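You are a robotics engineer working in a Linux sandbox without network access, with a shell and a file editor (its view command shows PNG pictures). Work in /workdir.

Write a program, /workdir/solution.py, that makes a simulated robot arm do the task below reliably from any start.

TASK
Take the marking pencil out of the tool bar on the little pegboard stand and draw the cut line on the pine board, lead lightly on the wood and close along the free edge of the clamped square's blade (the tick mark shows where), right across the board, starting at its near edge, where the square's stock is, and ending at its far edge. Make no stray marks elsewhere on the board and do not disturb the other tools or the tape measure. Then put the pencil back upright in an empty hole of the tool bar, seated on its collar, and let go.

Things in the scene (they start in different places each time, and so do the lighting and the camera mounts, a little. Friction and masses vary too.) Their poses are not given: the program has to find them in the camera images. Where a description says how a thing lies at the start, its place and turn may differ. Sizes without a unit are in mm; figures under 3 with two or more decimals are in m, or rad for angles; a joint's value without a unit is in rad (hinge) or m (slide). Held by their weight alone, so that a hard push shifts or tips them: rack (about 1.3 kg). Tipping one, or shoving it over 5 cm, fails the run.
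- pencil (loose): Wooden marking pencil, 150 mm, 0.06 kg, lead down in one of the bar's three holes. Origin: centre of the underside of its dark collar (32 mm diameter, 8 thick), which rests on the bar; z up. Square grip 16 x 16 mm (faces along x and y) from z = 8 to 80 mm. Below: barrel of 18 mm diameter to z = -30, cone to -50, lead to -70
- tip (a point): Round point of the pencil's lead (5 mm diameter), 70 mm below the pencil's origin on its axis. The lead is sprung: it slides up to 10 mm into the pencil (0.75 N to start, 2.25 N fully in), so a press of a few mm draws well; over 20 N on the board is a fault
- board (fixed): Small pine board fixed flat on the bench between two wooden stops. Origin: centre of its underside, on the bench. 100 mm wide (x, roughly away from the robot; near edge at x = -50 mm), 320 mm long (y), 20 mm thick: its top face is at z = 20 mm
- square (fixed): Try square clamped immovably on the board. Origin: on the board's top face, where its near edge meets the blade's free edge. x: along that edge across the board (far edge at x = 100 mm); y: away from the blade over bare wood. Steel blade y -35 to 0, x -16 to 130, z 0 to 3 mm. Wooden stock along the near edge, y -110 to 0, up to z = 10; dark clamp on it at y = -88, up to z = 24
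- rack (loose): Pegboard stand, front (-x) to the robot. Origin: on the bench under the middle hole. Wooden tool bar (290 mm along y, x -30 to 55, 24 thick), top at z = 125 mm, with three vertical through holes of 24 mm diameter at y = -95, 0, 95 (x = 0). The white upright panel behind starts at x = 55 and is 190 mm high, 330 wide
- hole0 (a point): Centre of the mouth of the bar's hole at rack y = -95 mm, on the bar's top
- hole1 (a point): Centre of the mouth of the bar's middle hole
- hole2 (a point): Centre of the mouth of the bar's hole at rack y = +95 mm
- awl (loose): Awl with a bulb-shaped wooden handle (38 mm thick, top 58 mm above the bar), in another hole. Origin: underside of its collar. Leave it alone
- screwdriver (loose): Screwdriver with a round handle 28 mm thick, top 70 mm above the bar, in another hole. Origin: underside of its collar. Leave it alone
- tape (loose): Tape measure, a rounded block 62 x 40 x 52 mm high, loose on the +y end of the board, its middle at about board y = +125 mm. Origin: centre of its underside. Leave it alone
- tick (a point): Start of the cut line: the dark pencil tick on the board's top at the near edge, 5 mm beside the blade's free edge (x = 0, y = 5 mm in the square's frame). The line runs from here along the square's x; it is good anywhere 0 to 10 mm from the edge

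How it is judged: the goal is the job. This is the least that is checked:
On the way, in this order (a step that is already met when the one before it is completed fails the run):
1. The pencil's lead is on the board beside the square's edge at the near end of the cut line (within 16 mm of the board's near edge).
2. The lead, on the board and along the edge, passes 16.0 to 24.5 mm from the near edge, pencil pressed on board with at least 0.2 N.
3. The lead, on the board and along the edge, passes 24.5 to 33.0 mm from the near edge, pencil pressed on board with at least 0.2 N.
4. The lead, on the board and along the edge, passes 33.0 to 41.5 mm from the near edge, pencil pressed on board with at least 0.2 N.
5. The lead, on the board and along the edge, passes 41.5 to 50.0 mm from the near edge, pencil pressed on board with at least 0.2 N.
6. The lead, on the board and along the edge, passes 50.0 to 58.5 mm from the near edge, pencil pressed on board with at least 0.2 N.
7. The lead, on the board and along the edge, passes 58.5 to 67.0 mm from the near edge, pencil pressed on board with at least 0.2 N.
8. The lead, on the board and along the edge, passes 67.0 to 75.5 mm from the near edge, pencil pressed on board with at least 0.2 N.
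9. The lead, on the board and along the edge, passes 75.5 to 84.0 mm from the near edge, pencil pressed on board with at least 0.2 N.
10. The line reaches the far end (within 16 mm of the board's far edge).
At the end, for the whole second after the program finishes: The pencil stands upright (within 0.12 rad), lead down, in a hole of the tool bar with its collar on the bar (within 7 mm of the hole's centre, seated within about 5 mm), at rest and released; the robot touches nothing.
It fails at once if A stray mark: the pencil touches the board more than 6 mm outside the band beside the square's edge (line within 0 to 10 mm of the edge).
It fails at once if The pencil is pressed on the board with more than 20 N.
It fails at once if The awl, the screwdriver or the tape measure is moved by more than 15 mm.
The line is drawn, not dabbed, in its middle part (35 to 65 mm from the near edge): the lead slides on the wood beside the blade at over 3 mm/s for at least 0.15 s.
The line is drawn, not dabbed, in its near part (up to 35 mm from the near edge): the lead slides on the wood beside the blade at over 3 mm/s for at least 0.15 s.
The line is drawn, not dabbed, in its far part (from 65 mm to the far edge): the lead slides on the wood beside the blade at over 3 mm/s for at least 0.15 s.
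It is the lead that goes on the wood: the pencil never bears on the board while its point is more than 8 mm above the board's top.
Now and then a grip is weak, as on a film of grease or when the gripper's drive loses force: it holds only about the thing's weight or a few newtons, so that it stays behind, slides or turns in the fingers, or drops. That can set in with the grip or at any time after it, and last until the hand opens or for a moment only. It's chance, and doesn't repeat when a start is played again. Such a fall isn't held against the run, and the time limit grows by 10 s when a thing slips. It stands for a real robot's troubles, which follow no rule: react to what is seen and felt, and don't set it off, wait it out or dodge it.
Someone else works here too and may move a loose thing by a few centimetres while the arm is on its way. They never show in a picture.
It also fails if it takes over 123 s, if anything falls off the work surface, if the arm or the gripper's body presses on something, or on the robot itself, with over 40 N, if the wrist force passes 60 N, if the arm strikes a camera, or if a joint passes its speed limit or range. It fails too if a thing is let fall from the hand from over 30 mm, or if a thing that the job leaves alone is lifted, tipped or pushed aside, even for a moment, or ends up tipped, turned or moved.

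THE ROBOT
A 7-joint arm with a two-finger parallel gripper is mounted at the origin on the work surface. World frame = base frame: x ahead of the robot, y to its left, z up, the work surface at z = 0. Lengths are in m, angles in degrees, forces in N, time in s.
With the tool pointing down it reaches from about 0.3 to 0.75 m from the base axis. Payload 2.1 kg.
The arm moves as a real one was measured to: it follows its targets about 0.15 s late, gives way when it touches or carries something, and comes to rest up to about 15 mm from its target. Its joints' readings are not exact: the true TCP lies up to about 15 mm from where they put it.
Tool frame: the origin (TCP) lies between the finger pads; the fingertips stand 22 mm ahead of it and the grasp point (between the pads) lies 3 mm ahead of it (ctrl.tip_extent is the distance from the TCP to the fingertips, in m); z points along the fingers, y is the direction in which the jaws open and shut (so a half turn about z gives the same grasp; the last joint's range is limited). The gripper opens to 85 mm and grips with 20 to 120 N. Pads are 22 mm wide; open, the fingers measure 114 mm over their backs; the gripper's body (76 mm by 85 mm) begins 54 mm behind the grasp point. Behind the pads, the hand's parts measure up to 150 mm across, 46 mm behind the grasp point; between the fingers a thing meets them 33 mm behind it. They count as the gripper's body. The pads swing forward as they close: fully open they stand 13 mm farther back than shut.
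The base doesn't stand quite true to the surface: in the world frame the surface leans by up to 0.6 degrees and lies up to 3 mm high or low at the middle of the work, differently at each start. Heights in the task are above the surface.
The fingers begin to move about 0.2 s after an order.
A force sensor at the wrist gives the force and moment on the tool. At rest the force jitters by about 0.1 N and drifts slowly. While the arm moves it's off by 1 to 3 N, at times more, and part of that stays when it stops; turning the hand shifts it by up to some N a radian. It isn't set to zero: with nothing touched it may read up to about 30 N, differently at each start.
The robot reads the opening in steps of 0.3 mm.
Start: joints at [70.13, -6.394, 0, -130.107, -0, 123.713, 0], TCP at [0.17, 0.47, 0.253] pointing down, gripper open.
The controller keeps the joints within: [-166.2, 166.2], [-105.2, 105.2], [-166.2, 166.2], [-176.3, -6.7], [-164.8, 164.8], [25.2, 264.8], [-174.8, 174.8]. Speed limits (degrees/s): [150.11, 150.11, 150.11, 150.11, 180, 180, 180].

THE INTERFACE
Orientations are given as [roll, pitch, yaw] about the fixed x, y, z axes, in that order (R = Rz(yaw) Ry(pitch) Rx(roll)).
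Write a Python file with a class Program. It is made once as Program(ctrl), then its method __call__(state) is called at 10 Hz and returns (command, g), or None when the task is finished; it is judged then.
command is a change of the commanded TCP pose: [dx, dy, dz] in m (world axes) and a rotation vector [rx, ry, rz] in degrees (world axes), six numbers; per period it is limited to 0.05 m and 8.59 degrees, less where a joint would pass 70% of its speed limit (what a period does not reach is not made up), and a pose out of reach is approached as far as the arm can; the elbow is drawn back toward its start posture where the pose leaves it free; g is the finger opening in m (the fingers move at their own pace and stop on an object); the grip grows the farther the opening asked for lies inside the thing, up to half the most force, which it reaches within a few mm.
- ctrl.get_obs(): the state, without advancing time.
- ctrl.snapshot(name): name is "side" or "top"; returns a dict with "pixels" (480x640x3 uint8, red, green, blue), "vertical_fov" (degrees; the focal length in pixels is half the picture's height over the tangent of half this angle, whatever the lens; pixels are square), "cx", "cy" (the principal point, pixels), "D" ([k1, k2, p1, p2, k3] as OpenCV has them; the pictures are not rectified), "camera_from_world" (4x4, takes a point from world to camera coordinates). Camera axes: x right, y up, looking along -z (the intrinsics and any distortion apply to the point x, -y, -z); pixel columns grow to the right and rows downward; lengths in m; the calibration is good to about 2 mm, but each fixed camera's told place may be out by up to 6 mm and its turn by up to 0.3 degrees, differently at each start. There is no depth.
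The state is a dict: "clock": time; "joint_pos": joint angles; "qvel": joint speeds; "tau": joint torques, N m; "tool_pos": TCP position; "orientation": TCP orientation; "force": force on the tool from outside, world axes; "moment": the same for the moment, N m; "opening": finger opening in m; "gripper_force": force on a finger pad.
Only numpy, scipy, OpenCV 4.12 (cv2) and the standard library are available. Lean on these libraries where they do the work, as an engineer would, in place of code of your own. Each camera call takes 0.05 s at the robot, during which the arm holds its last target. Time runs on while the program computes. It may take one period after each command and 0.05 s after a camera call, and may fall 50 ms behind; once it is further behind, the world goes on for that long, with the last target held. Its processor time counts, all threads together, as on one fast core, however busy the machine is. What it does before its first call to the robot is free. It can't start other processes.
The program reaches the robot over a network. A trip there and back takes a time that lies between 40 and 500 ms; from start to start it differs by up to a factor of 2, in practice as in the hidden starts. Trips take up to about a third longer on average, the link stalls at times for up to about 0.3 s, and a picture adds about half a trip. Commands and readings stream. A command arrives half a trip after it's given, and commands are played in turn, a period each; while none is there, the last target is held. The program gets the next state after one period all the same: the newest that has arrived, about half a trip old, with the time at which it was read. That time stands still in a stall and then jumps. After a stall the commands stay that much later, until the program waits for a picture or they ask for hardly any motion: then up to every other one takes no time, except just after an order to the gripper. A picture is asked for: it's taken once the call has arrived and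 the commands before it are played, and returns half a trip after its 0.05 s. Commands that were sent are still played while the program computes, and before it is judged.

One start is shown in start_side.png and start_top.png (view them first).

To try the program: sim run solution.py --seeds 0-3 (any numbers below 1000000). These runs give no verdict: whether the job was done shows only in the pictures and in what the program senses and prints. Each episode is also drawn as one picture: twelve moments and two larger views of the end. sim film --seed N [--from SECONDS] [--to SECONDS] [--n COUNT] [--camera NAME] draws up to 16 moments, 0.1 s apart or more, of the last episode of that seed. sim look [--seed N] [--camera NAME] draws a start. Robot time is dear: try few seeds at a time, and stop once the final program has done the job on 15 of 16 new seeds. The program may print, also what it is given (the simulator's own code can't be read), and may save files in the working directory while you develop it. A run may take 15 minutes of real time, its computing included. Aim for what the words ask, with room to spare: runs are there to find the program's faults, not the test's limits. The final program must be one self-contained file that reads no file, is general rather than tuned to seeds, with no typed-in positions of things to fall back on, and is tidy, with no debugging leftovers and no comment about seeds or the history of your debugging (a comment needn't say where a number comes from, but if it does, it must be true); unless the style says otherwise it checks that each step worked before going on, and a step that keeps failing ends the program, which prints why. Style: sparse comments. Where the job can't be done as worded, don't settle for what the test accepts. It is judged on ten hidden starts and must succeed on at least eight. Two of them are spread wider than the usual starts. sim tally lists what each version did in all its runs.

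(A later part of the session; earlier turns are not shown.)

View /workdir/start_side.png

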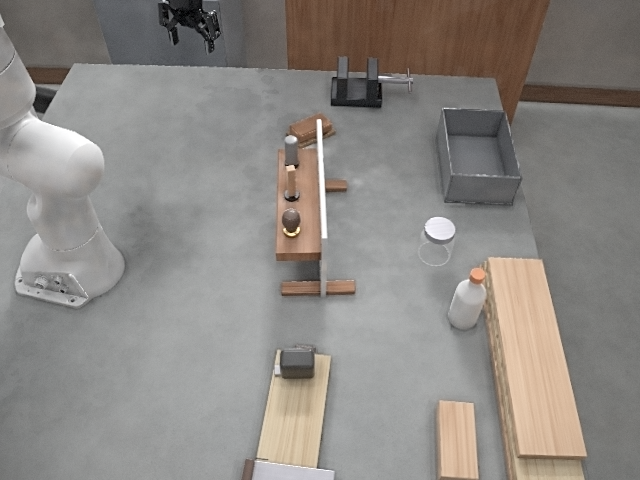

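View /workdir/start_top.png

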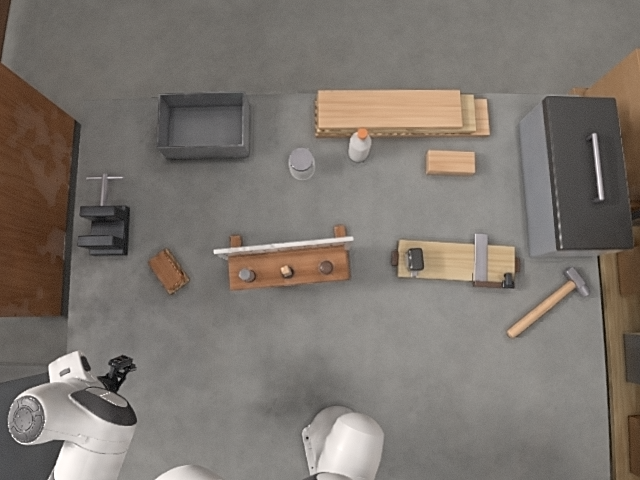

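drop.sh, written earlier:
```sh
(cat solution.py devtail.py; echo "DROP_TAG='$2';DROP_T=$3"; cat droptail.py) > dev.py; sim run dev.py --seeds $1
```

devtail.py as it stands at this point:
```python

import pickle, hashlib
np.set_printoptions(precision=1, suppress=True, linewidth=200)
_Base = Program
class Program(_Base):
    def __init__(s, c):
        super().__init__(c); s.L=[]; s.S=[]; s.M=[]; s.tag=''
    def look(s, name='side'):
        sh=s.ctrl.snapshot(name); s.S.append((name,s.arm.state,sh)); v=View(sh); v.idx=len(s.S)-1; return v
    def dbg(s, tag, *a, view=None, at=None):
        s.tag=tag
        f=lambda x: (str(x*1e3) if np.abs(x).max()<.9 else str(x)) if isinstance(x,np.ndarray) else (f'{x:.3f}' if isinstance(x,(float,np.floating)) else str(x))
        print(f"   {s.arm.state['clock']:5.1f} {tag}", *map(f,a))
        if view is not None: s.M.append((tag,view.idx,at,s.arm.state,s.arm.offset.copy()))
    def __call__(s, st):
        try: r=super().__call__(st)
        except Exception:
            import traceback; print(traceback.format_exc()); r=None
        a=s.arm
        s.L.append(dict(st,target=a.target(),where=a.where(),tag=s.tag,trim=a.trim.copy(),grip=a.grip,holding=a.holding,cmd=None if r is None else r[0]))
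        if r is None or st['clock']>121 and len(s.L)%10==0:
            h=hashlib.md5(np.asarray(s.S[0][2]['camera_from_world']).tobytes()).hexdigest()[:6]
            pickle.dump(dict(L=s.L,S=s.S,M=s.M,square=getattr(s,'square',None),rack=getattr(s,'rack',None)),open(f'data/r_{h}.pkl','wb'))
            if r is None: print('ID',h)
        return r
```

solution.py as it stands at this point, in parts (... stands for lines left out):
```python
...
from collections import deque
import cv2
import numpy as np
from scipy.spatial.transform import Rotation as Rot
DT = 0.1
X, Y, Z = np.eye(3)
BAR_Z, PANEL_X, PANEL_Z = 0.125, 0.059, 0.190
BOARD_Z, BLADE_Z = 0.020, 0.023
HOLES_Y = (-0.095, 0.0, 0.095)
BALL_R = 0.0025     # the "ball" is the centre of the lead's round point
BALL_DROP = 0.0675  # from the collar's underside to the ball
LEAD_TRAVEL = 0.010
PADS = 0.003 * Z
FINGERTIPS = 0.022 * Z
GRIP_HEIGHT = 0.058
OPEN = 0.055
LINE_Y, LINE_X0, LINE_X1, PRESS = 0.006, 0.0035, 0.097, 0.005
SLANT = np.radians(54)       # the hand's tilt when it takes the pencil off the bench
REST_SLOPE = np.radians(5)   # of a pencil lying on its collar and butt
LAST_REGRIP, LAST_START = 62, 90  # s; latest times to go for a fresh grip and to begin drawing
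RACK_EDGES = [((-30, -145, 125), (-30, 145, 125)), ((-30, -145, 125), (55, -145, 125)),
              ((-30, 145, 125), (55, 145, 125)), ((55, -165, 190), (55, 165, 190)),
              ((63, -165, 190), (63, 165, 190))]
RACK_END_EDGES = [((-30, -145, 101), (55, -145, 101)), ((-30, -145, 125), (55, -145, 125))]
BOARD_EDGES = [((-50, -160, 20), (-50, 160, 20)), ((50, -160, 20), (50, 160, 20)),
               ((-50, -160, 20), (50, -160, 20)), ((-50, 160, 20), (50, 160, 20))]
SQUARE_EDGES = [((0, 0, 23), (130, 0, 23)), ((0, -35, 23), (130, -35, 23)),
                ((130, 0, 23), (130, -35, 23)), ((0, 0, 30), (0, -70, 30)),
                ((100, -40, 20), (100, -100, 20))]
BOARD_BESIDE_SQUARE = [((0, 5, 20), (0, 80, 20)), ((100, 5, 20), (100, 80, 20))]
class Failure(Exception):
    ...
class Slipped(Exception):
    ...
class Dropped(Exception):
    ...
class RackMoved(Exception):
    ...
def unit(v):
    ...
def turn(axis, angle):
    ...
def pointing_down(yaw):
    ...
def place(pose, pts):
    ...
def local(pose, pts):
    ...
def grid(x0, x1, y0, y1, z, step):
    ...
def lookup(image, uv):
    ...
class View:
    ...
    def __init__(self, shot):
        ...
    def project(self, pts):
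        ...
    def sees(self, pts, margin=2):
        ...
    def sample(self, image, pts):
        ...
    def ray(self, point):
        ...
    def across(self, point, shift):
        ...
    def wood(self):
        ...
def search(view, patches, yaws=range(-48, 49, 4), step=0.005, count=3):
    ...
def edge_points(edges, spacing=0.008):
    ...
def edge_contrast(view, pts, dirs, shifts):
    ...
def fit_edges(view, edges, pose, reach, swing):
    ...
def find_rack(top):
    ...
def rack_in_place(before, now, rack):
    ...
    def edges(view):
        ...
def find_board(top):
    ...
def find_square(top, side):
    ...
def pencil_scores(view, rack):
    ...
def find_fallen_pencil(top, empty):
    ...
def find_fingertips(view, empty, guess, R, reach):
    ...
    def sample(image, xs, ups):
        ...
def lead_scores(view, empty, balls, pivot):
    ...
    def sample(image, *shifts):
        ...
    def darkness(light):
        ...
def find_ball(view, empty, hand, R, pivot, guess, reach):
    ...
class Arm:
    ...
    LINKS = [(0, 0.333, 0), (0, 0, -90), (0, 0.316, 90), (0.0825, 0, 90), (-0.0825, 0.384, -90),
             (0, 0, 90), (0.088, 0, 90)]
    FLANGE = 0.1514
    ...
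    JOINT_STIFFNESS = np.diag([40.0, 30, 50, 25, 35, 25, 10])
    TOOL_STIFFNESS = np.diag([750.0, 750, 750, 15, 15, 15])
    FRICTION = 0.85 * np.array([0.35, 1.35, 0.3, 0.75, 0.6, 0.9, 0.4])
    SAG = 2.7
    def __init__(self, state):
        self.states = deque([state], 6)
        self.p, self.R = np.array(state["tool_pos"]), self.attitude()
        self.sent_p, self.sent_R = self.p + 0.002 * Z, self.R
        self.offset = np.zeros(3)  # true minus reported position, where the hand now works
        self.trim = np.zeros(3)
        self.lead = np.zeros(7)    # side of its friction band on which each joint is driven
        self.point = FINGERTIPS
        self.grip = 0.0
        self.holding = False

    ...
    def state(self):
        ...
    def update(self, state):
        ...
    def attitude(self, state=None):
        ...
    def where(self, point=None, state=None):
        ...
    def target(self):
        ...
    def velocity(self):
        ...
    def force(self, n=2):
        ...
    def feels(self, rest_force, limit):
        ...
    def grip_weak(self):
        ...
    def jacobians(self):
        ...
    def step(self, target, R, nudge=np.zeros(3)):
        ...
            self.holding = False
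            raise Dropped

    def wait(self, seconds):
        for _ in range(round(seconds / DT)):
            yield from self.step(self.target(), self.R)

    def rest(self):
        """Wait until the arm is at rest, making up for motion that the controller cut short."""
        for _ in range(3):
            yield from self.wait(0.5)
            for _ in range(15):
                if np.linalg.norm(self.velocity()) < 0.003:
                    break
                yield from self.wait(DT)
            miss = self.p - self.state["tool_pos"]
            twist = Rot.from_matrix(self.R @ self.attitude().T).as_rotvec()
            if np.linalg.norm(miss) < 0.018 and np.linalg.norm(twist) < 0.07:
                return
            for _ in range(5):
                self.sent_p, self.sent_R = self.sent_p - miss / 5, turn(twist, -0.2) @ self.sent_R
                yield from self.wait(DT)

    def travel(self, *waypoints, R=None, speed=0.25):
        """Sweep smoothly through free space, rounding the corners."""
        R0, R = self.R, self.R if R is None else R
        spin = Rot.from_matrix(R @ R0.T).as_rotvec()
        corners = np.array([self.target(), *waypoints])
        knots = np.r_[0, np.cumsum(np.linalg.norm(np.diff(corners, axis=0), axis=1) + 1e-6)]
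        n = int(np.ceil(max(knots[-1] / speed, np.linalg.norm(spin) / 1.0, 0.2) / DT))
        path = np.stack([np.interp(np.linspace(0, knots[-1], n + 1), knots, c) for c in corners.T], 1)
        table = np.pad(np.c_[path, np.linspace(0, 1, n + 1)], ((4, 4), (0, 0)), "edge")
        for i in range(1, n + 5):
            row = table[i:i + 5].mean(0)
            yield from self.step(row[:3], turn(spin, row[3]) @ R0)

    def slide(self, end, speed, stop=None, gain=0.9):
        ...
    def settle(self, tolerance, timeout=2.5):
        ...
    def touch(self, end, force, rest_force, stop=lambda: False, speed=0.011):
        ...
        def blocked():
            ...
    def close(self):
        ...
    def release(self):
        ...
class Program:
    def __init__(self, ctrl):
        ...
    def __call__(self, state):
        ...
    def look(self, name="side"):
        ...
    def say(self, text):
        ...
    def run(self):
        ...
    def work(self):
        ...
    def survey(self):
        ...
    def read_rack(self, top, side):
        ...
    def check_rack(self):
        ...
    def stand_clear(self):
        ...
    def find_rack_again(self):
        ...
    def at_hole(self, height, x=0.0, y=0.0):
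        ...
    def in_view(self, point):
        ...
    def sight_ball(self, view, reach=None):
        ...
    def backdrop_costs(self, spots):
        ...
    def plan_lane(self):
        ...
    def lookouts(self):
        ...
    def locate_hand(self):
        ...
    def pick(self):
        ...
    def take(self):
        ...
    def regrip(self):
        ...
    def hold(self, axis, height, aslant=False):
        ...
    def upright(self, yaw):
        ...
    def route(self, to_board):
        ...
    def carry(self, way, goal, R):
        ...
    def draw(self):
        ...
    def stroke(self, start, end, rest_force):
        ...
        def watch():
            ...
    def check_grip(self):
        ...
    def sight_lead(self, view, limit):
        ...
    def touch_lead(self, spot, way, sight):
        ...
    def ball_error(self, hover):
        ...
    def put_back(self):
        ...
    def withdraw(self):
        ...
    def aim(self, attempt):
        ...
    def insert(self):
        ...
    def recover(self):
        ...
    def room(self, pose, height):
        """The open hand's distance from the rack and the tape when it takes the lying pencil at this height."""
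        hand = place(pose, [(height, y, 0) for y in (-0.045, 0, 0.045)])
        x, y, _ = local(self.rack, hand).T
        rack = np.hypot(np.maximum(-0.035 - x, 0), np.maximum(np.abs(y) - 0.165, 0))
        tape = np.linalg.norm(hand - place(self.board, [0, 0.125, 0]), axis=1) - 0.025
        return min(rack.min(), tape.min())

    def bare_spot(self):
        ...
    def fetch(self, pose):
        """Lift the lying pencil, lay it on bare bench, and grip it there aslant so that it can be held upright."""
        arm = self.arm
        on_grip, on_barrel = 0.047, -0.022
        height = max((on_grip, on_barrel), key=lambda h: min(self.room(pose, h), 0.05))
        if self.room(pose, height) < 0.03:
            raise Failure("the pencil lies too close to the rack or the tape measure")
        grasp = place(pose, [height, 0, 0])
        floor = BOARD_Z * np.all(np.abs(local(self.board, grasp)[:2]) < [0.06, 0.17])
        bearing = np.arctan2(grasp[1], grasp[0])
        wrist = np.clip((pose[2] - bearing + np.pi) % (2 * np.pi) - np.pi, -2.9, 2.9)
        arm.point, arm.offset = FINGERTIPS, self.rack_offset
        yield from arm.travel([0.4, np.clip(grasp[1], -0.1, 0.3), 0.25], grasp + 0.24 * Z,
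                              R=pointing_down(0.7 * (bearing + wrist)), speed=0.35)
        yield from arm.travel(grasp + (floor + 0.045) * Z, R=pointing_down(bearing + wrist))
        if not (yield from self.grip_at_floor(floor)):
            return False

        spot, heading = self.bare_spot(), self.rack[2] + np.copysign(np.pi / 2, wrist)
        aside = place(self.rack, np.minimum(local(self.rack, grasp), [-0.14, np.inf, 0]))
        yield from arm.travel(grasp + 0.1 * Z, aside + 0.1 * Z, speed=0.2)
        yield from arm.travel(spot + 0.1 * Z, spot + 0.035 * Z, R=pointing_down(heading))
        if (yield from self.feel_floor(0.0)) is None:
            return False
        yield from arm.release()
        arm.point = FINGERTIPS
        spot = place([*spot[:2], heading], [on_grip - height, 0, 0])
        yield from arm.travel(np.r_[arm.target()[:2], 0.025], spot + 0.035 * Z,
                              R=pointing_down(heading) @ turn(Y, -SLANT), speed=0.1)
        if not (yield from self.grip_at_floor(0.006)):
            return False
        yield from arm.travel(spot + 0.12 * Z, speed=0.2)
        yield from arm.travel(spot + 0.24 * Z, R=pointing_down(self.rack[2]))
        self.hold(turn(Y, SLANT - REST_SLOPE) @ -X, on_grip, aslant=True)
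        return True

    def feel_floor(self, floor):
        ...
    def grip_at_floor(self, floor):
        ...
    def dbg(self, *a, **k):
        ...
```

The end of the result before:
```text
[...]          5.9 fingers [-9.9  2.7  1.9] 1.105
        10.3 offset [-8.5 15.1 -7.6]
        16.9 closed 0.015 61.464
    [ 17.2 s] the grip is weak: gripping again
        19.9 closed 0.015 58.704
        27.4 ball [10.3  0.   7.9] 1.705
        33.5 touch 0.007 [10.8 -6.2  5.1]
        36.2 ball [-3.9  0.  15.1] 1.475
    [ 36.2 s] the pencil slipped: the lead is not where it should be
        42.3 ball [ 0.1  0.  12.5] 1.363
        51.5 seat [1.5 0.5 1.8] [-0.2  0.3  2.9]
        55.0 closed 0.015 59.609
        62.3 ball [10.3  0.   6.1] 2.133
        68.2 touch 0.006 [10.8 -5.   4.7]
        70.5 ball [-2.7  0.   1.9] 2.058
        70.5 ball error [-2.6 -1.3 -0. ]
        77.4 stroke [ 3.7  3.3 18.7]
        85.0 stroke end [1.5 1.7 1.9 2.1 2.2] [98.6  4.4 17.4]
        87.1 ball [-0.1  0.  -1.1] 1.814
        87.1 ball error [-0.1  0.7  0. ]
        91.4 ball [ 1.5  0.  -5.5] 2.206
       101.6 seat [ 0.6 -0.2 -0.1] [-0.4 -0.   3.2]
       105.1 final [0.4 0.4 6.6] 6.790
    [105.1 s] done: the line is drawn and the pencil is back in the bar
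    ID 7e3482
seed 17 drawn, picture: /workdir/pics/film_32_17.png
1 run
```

```bash
cd /workdir; sim film --seed 16 --from 26 --to 33.6 --n 12; sim film --seed 16 --from 18 --to 33.6 --n 8 --camera top
```

```text
picture: /workdir/pics/part_1_16.png
picture: /workdir/pics/part_2_16.png
```

View /workdir/pics/part_1_16.png

View /workdir/pics/part_2_16.png

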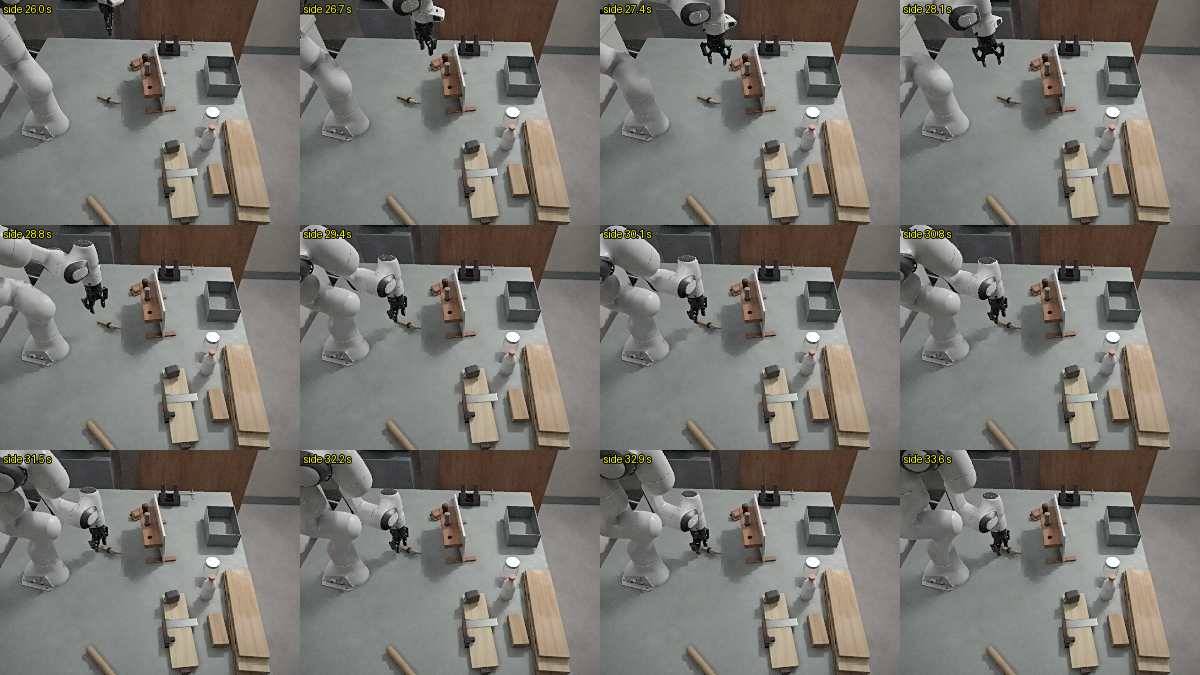

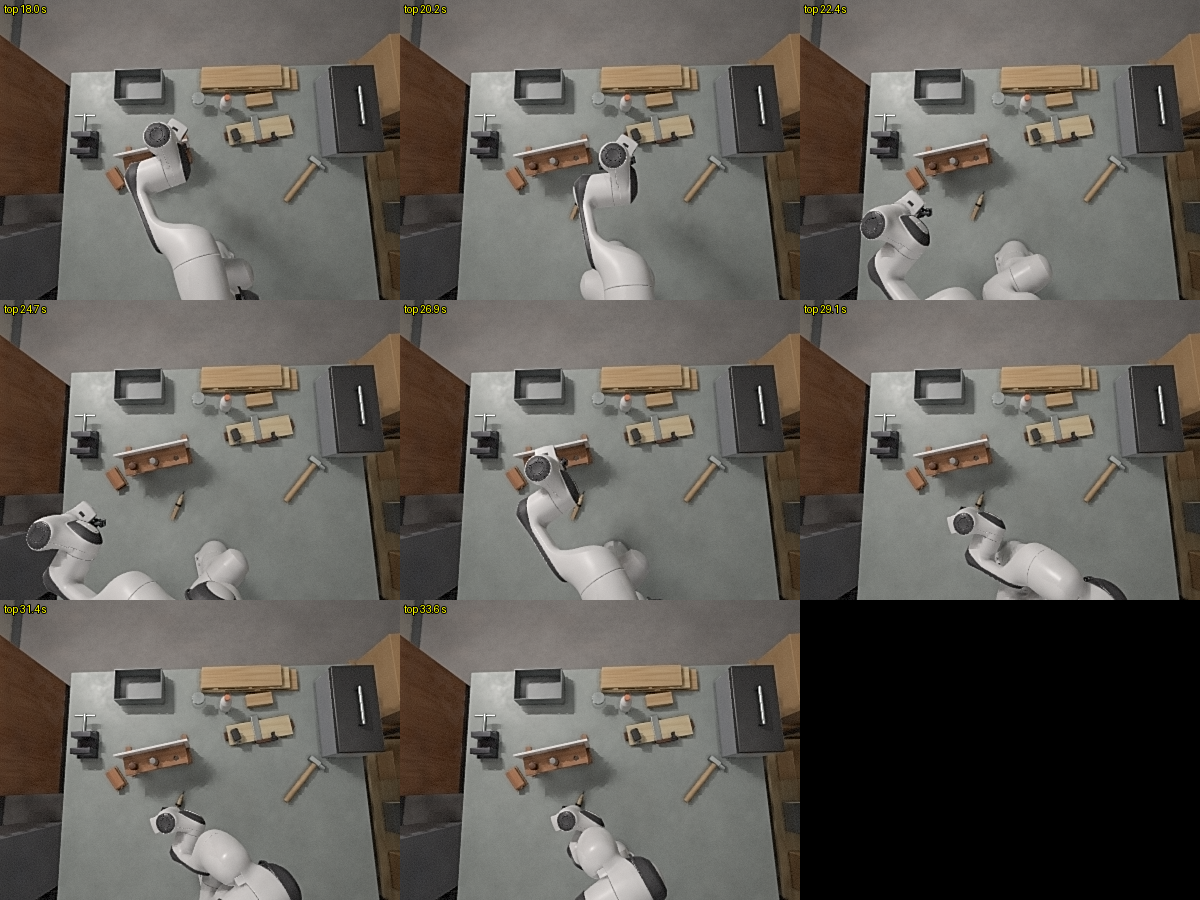

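```bash
cd /workdir; python3 - <<'E'
s=open('solution.py').read()
def rep(a,b,n=1):
    global s
    assert s.count(a)>=1,a
    s=s.replace(a,b)
def between(a,b,new):
    global s
    i=s.index(a); j=s.index(b,i); s=s[:i]+new+s[j:]
between("    def rest(self):","    def travel(",'''    def rest(self, retry=True):
        """Wait until the arm is at rest at its target, making up once for motion that was cut short."""
        yield from self.wait(0.5)
        for _ in range(15):
            if np.linalg.norm(self.velocity()) < 0.003:
                break
            yield from self.wait(DT)
        miss = self.p - self.state["tool_pos"]
        twist = Rot.from_matrix(self.R @ self.attitude().T).as_rotvec()
        if np.linalg.norm(miss) < 0.02 and np.linalg.norm(twist) < 0.08:
            return
        if not retry or self.feels(self.free_force, 10)():
            raise Failure("the arm cannot get to its target")
        for _ in range(8):
            self.sent_p, self.sent_R = self.sent_p - miss / 8, turn(twist, -1 / 8) @ self.sent_R
            yield from self.wait(DT)
        yield from self.rest(retry=False)

''')
rep('''        self.trim = np.zeros(3)
''','''        self.free_force = np.array(state["force"])
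        self.trim = np.zeros(3)
''')
rep('''"""The open hand's distance from the rack and the tape when it takes the lying pencil at this height."""''','''"""The open hand's margin to the rack, the tape and its reach when it takes the lying pencil at this height."""''')
rep('''        return min(rack.min(), tape.min())''','''        radius = np.linalg.norm(hand[1])
        return min(rack.min(), tape.min(), radius - 0.27, 0.8 - radius)''')
rep("the pencil lies too close to the rack or the tape measure","the pencil lies out of reach, or too close to the rack or the tape measure")
open('solution.py','w').write(s)
s=open('devtail.py').read()
s=s.replace("st['clock']>121 and len(s.L)%10==0","(st['clock']>121 or np.linalg.norm(st['force']-a.free_force)>18) and len(s.L)%3==0")
open('devtail.py','w').write(s)
E
sh drop.sh 16 closed 2.6; sh drop.sh 18 closed 5.0
cat > movetail.py <<'E'

_P2=Program
class Program(_P2):
    n=0
    def check_rack(s):
        s.n+=1
        if s.n in (2,7):
            s.look(); raise RackMoved
        return super().check_rack()
E
cat solution.py devtail.py movetail.py > dev.py; sim run dev.py --seeds 19
```

```text
seed 16: stopped at 123.01 s: out of time (123.01 s, 2.33 s of it while the program computed)
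  peaks (forces smoothed over 0.04 s; joint_speed as a share of its limit): {'wrist_N': 22.74, 'joint_speed': 0.72}
  printed:
         0.0 survey 0.487 [21.4  2.2  3.9] [442.8 257.6 192.8] [ 554.  -222.   156.2]
         5.2 fingers [-6.1  1.   1.3] 1.101
         9.3 offset [-6.3  9.3 -5.6]
        15.6 closed 0.015 59.003
    [ 19.1 s] the pencil left the fingers
        23.6 fallen [6.2 2.2 3.9] 1.369 [0.3 0.2 2.3]
        32.3 floor [288.8 149.   -5.3]
        47.2 floor [349.9 -98.1   5. ]
        57.5 ball [1.7 0.  6.9] 2.505
        63.5 touch 0.007 [ 4.9 -5.4  7.1]
        65.8 ball [ 0.1  0.  -1.7] 2.180
        65.8 ball error [-0.8  1.   0. ]
        72.3 stroke [ 4.7  4.2 18.8]
        79.8 stroke end [1.1 1.3 1.6 1.9 2.1] [98.8  4.7 17.4]
        82.0 ball [-0.5  0.  -0.1] 2.135
        82.0 ball error [-0.5 -0.2  0. ]
        88.4 ball [-4.9  0.   2.1] 1.373
        96.3 touch 0.020 [  0.9 -20.5  18.1]
    [ 99.9 s] the rack has been moved
       111.1 ball [ 2.3  0.  -0.5] 1.609
       117.3 touch -0.008 [  1.  -12.7  11.4]
seed 16 drawn, picture: /workdir/pics/film_33_16.png
1 run
seed 18: ran (68.53 s, 1.1 s of it while the program computed)
  peaks (forces smoothed over 0.04 s; joint_speed as a share of its limit): {'wrist_N': 7.52, 'joint_speed': 0.27}
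  printed:
         0.0 survey 0.554 [ 5.  23.9  0. ] [495.2 264.6 186.1] [ 437.3 -315.2   33.6]
         5.4 fingers [-7.4  7.1  7.9] 1.011
         9.2 offset [-6.3 25.3 -6.9]
        15.3 closed 0.015 58.911
    [ 21.2 s] the pencil left the fingers
        39.3 fingers [ 0.1 -0.3 -0.4] 1.098
        43.9 offset [-6.2 24.5 -6.9]
        54.1 fingers [0.1 0.2 0.2] 1.106
        58.9 offset [-6.1 24.9 -6.9]
    [ 66.8 s] giving up: cannot get hold of the pencil
    ID c7e123
seed 18 drawn, picture: /workdir/pics/film_34_18.png
1 run
seed 19: ran (94.1 s, 2.07 s of it while the program computed)
  peaks (forces smoothed over 0.04 s; joint_speed as a share of its limit): {'wrist_N': 8.67, 'joint_speed': 0.38}
  printed:
         0.0 survey 0.531 [19.8  1.   1.1] [581.3 230.   65.8] [ 561.3 -167.1   21.2]
         6.3 fingers [-2.6  4.3  4.3] 1.115
        10.4 offset [-0.8 15.7 -5.9]
    [ 12.1 s] the rack has been moved
        22.5 fingers [-1.2 -0.1 -0.3] 1.107
        27.4 offset [-2.  15.1 -5.8]
        33.8 closed 0.017 58.441
        39.5 ball [6.9 0.  2.3] 2.532
        45.0 touch 0.001 [ 6.6 -1.9  1. ]
        47.2 ball [-1.7  0.  -1.3] 1.677
        47.2 ball error [-1.6  0.9  0. ]
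        52.4 stroke [ 3.4  5.1 18.4]
        60.0 stroke end [1.4 1.6 1.9 2.1 2.2] [97.2  5.3 17.3]
        62.2 ball [-0.1  0.   0.5] 1.711
        62.2 ball error [-0.2 -0.4  0. ]
        65.7 ball [-0.9  0.  -1.7] 2.353
    [ 69.8 s] the rack has been moved
        80.4 ball [-0.5  0.   0.1] 2.300
        88.7 seat [ 0.4  0.3 -0.1] [-0.6 -0.3  3.4]
        92.1 final [7.9 1.2 0.2] 8.049
    [ 92.1 s] done: the line is drawn and the pencil is back in the bar
    ID e3f328
seed 19 drawn, picture: /workdir/pics/film_35_19.png
1 run
```

```bash
cd /workdir; ls -t data/r_* | head -4; python3 - <<'E'
import pickle,numpy as np,cv2,glob,os
np.set_printoptions(precision=0,suppress=True,linewidth=200)
fs=sorted(glob.glob('data/r_*'),key=os.path.getmtime)
d=pickle.load(open(fs[-3],'rb'))
for l in d['L'][::5]:
    if 84<l['clock']<101: print(round(l['clock'],1),l['joint_pos'],(l['where']-l['target'])*1e3,l['where']*1e3,l['force'])
A=[s[2]['pixels'] for s in d['S'] if 85<s[1]['clock']<101][:2]
d=pickle.load(open('data/r_c7e123.pkl','rb'))
B=[s[2]['pixels'] for s in d['S'] if 22<s[1]['clock']][:2]
cv2.imwrite('m1.png',np.vstack([np.hstack(A),np.hstack(B)])[...,::-1])
E
```

View /workdir/m1.png

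```text
data/r_e3f328.pkl
data/r_c7e123.pkl
data/r_6aa53e.pkl
data/r_7e3482.pkl
84.2 [  0.  33. -21. -82.  15. 118. -36.] [ 80. -22. -24.] [ 633. -202.  109.] [ 1. -0.  2.]
84.7 [ -1.  23. -18. -96.  10. 120. -34.] [103. -96. -22.] [ 573. -187.  118.] [ 3. -1.  0.]
85.2 [   3.    3.  -12. -121.    3.  127.  -22.] [ 94. -85. -21.] [483. -86. 126.] [ 1. -1.  1.]
85.7 [   5.  -13.   -5. -138.   -0.  128.  -11.] [ -7. -11. -48.] [400.   4. 133.] [ 0. -0.  2.]
86.2 [   6.  -16.   -3. -136.   -0.  126.   -8.] [-19.  18. -27.] [412.  23. 166.] [ 1. -0.  3.]
86.7 [   5.  -11.   -4. -130.    0.  125.  -10.] [13.  4.  1.] [444.   9. 177.] [ 3. -0.  2.]
87.2 [   5.  -30.   -6. -155.    5.  152.  -17.] [12.  0. -3.] [443.   6. 162.] [ 2. -1.  3.]
87.6 [  10.  -44.  -12. -175.   17.  176.  -29.] [  7.   4. -12.] [438.  10. 153.] [ 1. -1.  2.]
88.2 [  10.  -44.  -10. -176.   23.  176.  -34.] [ 8.  8. -9.] [439.  13. 156.] [ 2. -0.  2.]
89.1 [  10.  -44.  -10. -176.   24.  176.  -34.] [ 15. -28.  -9.] [437.  11. 154.] [ 2. -0.  2.]
89.6 [   8.  -44.    5. -176.   39.  176.  -35.] [ 24. -76.  -9.] [431.  52. 155.] [ 3. -1.  2.]
90.1 [   7.  -45.   28. -175.   47.  176.  -24.] [  2. -21.  -4.] [416. 133. 156.] [2. 1. 2.]
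90.6 [   4.  -41.   33. -172.   47.  177.  -20.] [-26.  20. -17.] [421. 160. 150.] [ 2. -0.  1.]
91.1 [   3.  -35.   28. -168.   47.  179.  -25.] [-22.  18. -13.] [451. 146. 159.] [ 2. -0.  2.]
91.6 [   3.  -29.   23. -164.   43.  181.  -27.] [9. 6. 1.] [482. 134. 161.] [3. 0. 2.]
92.1 [   5.  -27.   20. -165.   42.  184.  -27.] [9. 3. 9.] [483. 131. 151.] [3. 0. 1.]
92.6 [  11.  -23.   16. -166.   41.  188.  -27.] [ 9.  1. -1.] [482. 129. 134.] [ 2. -0.  2.]
93.1 [  13.  -22.   13. -167.   40.  191.  -27.] [ 5. -1. -5.] [478. 127. 125.] [ 2. -0.  2.]
93.6 [  15.  -22.   12. -167.   40.  192.  -26.] [ 1.  1. -5.] [474. 129. 120.] [ 2. -0.  2.]
94.1 [  17.  -21.   10. -168.   39.  194.  -25.] [ 1.  1. -3.] [474. 129. 116.] [ 2. -0.  3.]
94.6 [  19.  -20.    8. -168.   38.  195.  -25.] [ 0. -1. -4.] [474. 127. 110.] [ 3. -0.  2.]
95.1 [  21.  -19.    5. -169.   36.  197.  -23.] [-0. -1. -4.] [473. 127. 104.] [ 2. -1.  2.]
95.6 [  23.  -17.    4. -169.   35.  199.  -22.] [-0. -1. -4.] [473. 127.  98.] [ 3. -1.  2.]
96.1 [  24.  -16.    2. -169.   33.  200.  -21.] [ 3. -0.  1.] [476. 128.  97.] [ 2. -1.  5.]
96.6 [  26.  -16.   -0. -169.   31.  202.  -19.] [  2.   1. -13.] [481. 111. 117.] [ 1. -1.  9.]
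97.1 [  23.  -17.    3. -169.   32.  199.  -20.] [  3.  -5. -21.] [481. 111. 120.] [ 3. -2.  1.]
97.4 [  19.  -19.    7. -168.   34.  196.  -21.] [ 16. -44. -17.] [480. 111. 131.] [ 3. -3.  1.]
98.1 [   9.  -22.   25. -167.   40.  192.  -20.] [  6. -12.   1.] [467. 152. 141.] [2. 1. 2.]
98.6 [   4.  -21.   33. -167.   42.  193.  -16.] [-1.  3. -7.] [460. 168. 133.] [ 2. -0.  3.]
99.1 [   4.  -21.   33. -167.   42.  194.  -16.] [-0.  3. -9.] [460. 167. 131.] [ 2. -0.  3.]
99.6 [   4.  -21.   33. -167.   42.  194.  -16.] [ 0.  3. -7.] [461. 167. 133.] [2. 0. 3.]
100.7 [   4.  -23.   33. -167.   42.  192.  -16.] [ -1.   3. -28.] [460. 167. 138.] [3. 0. 2.]
```

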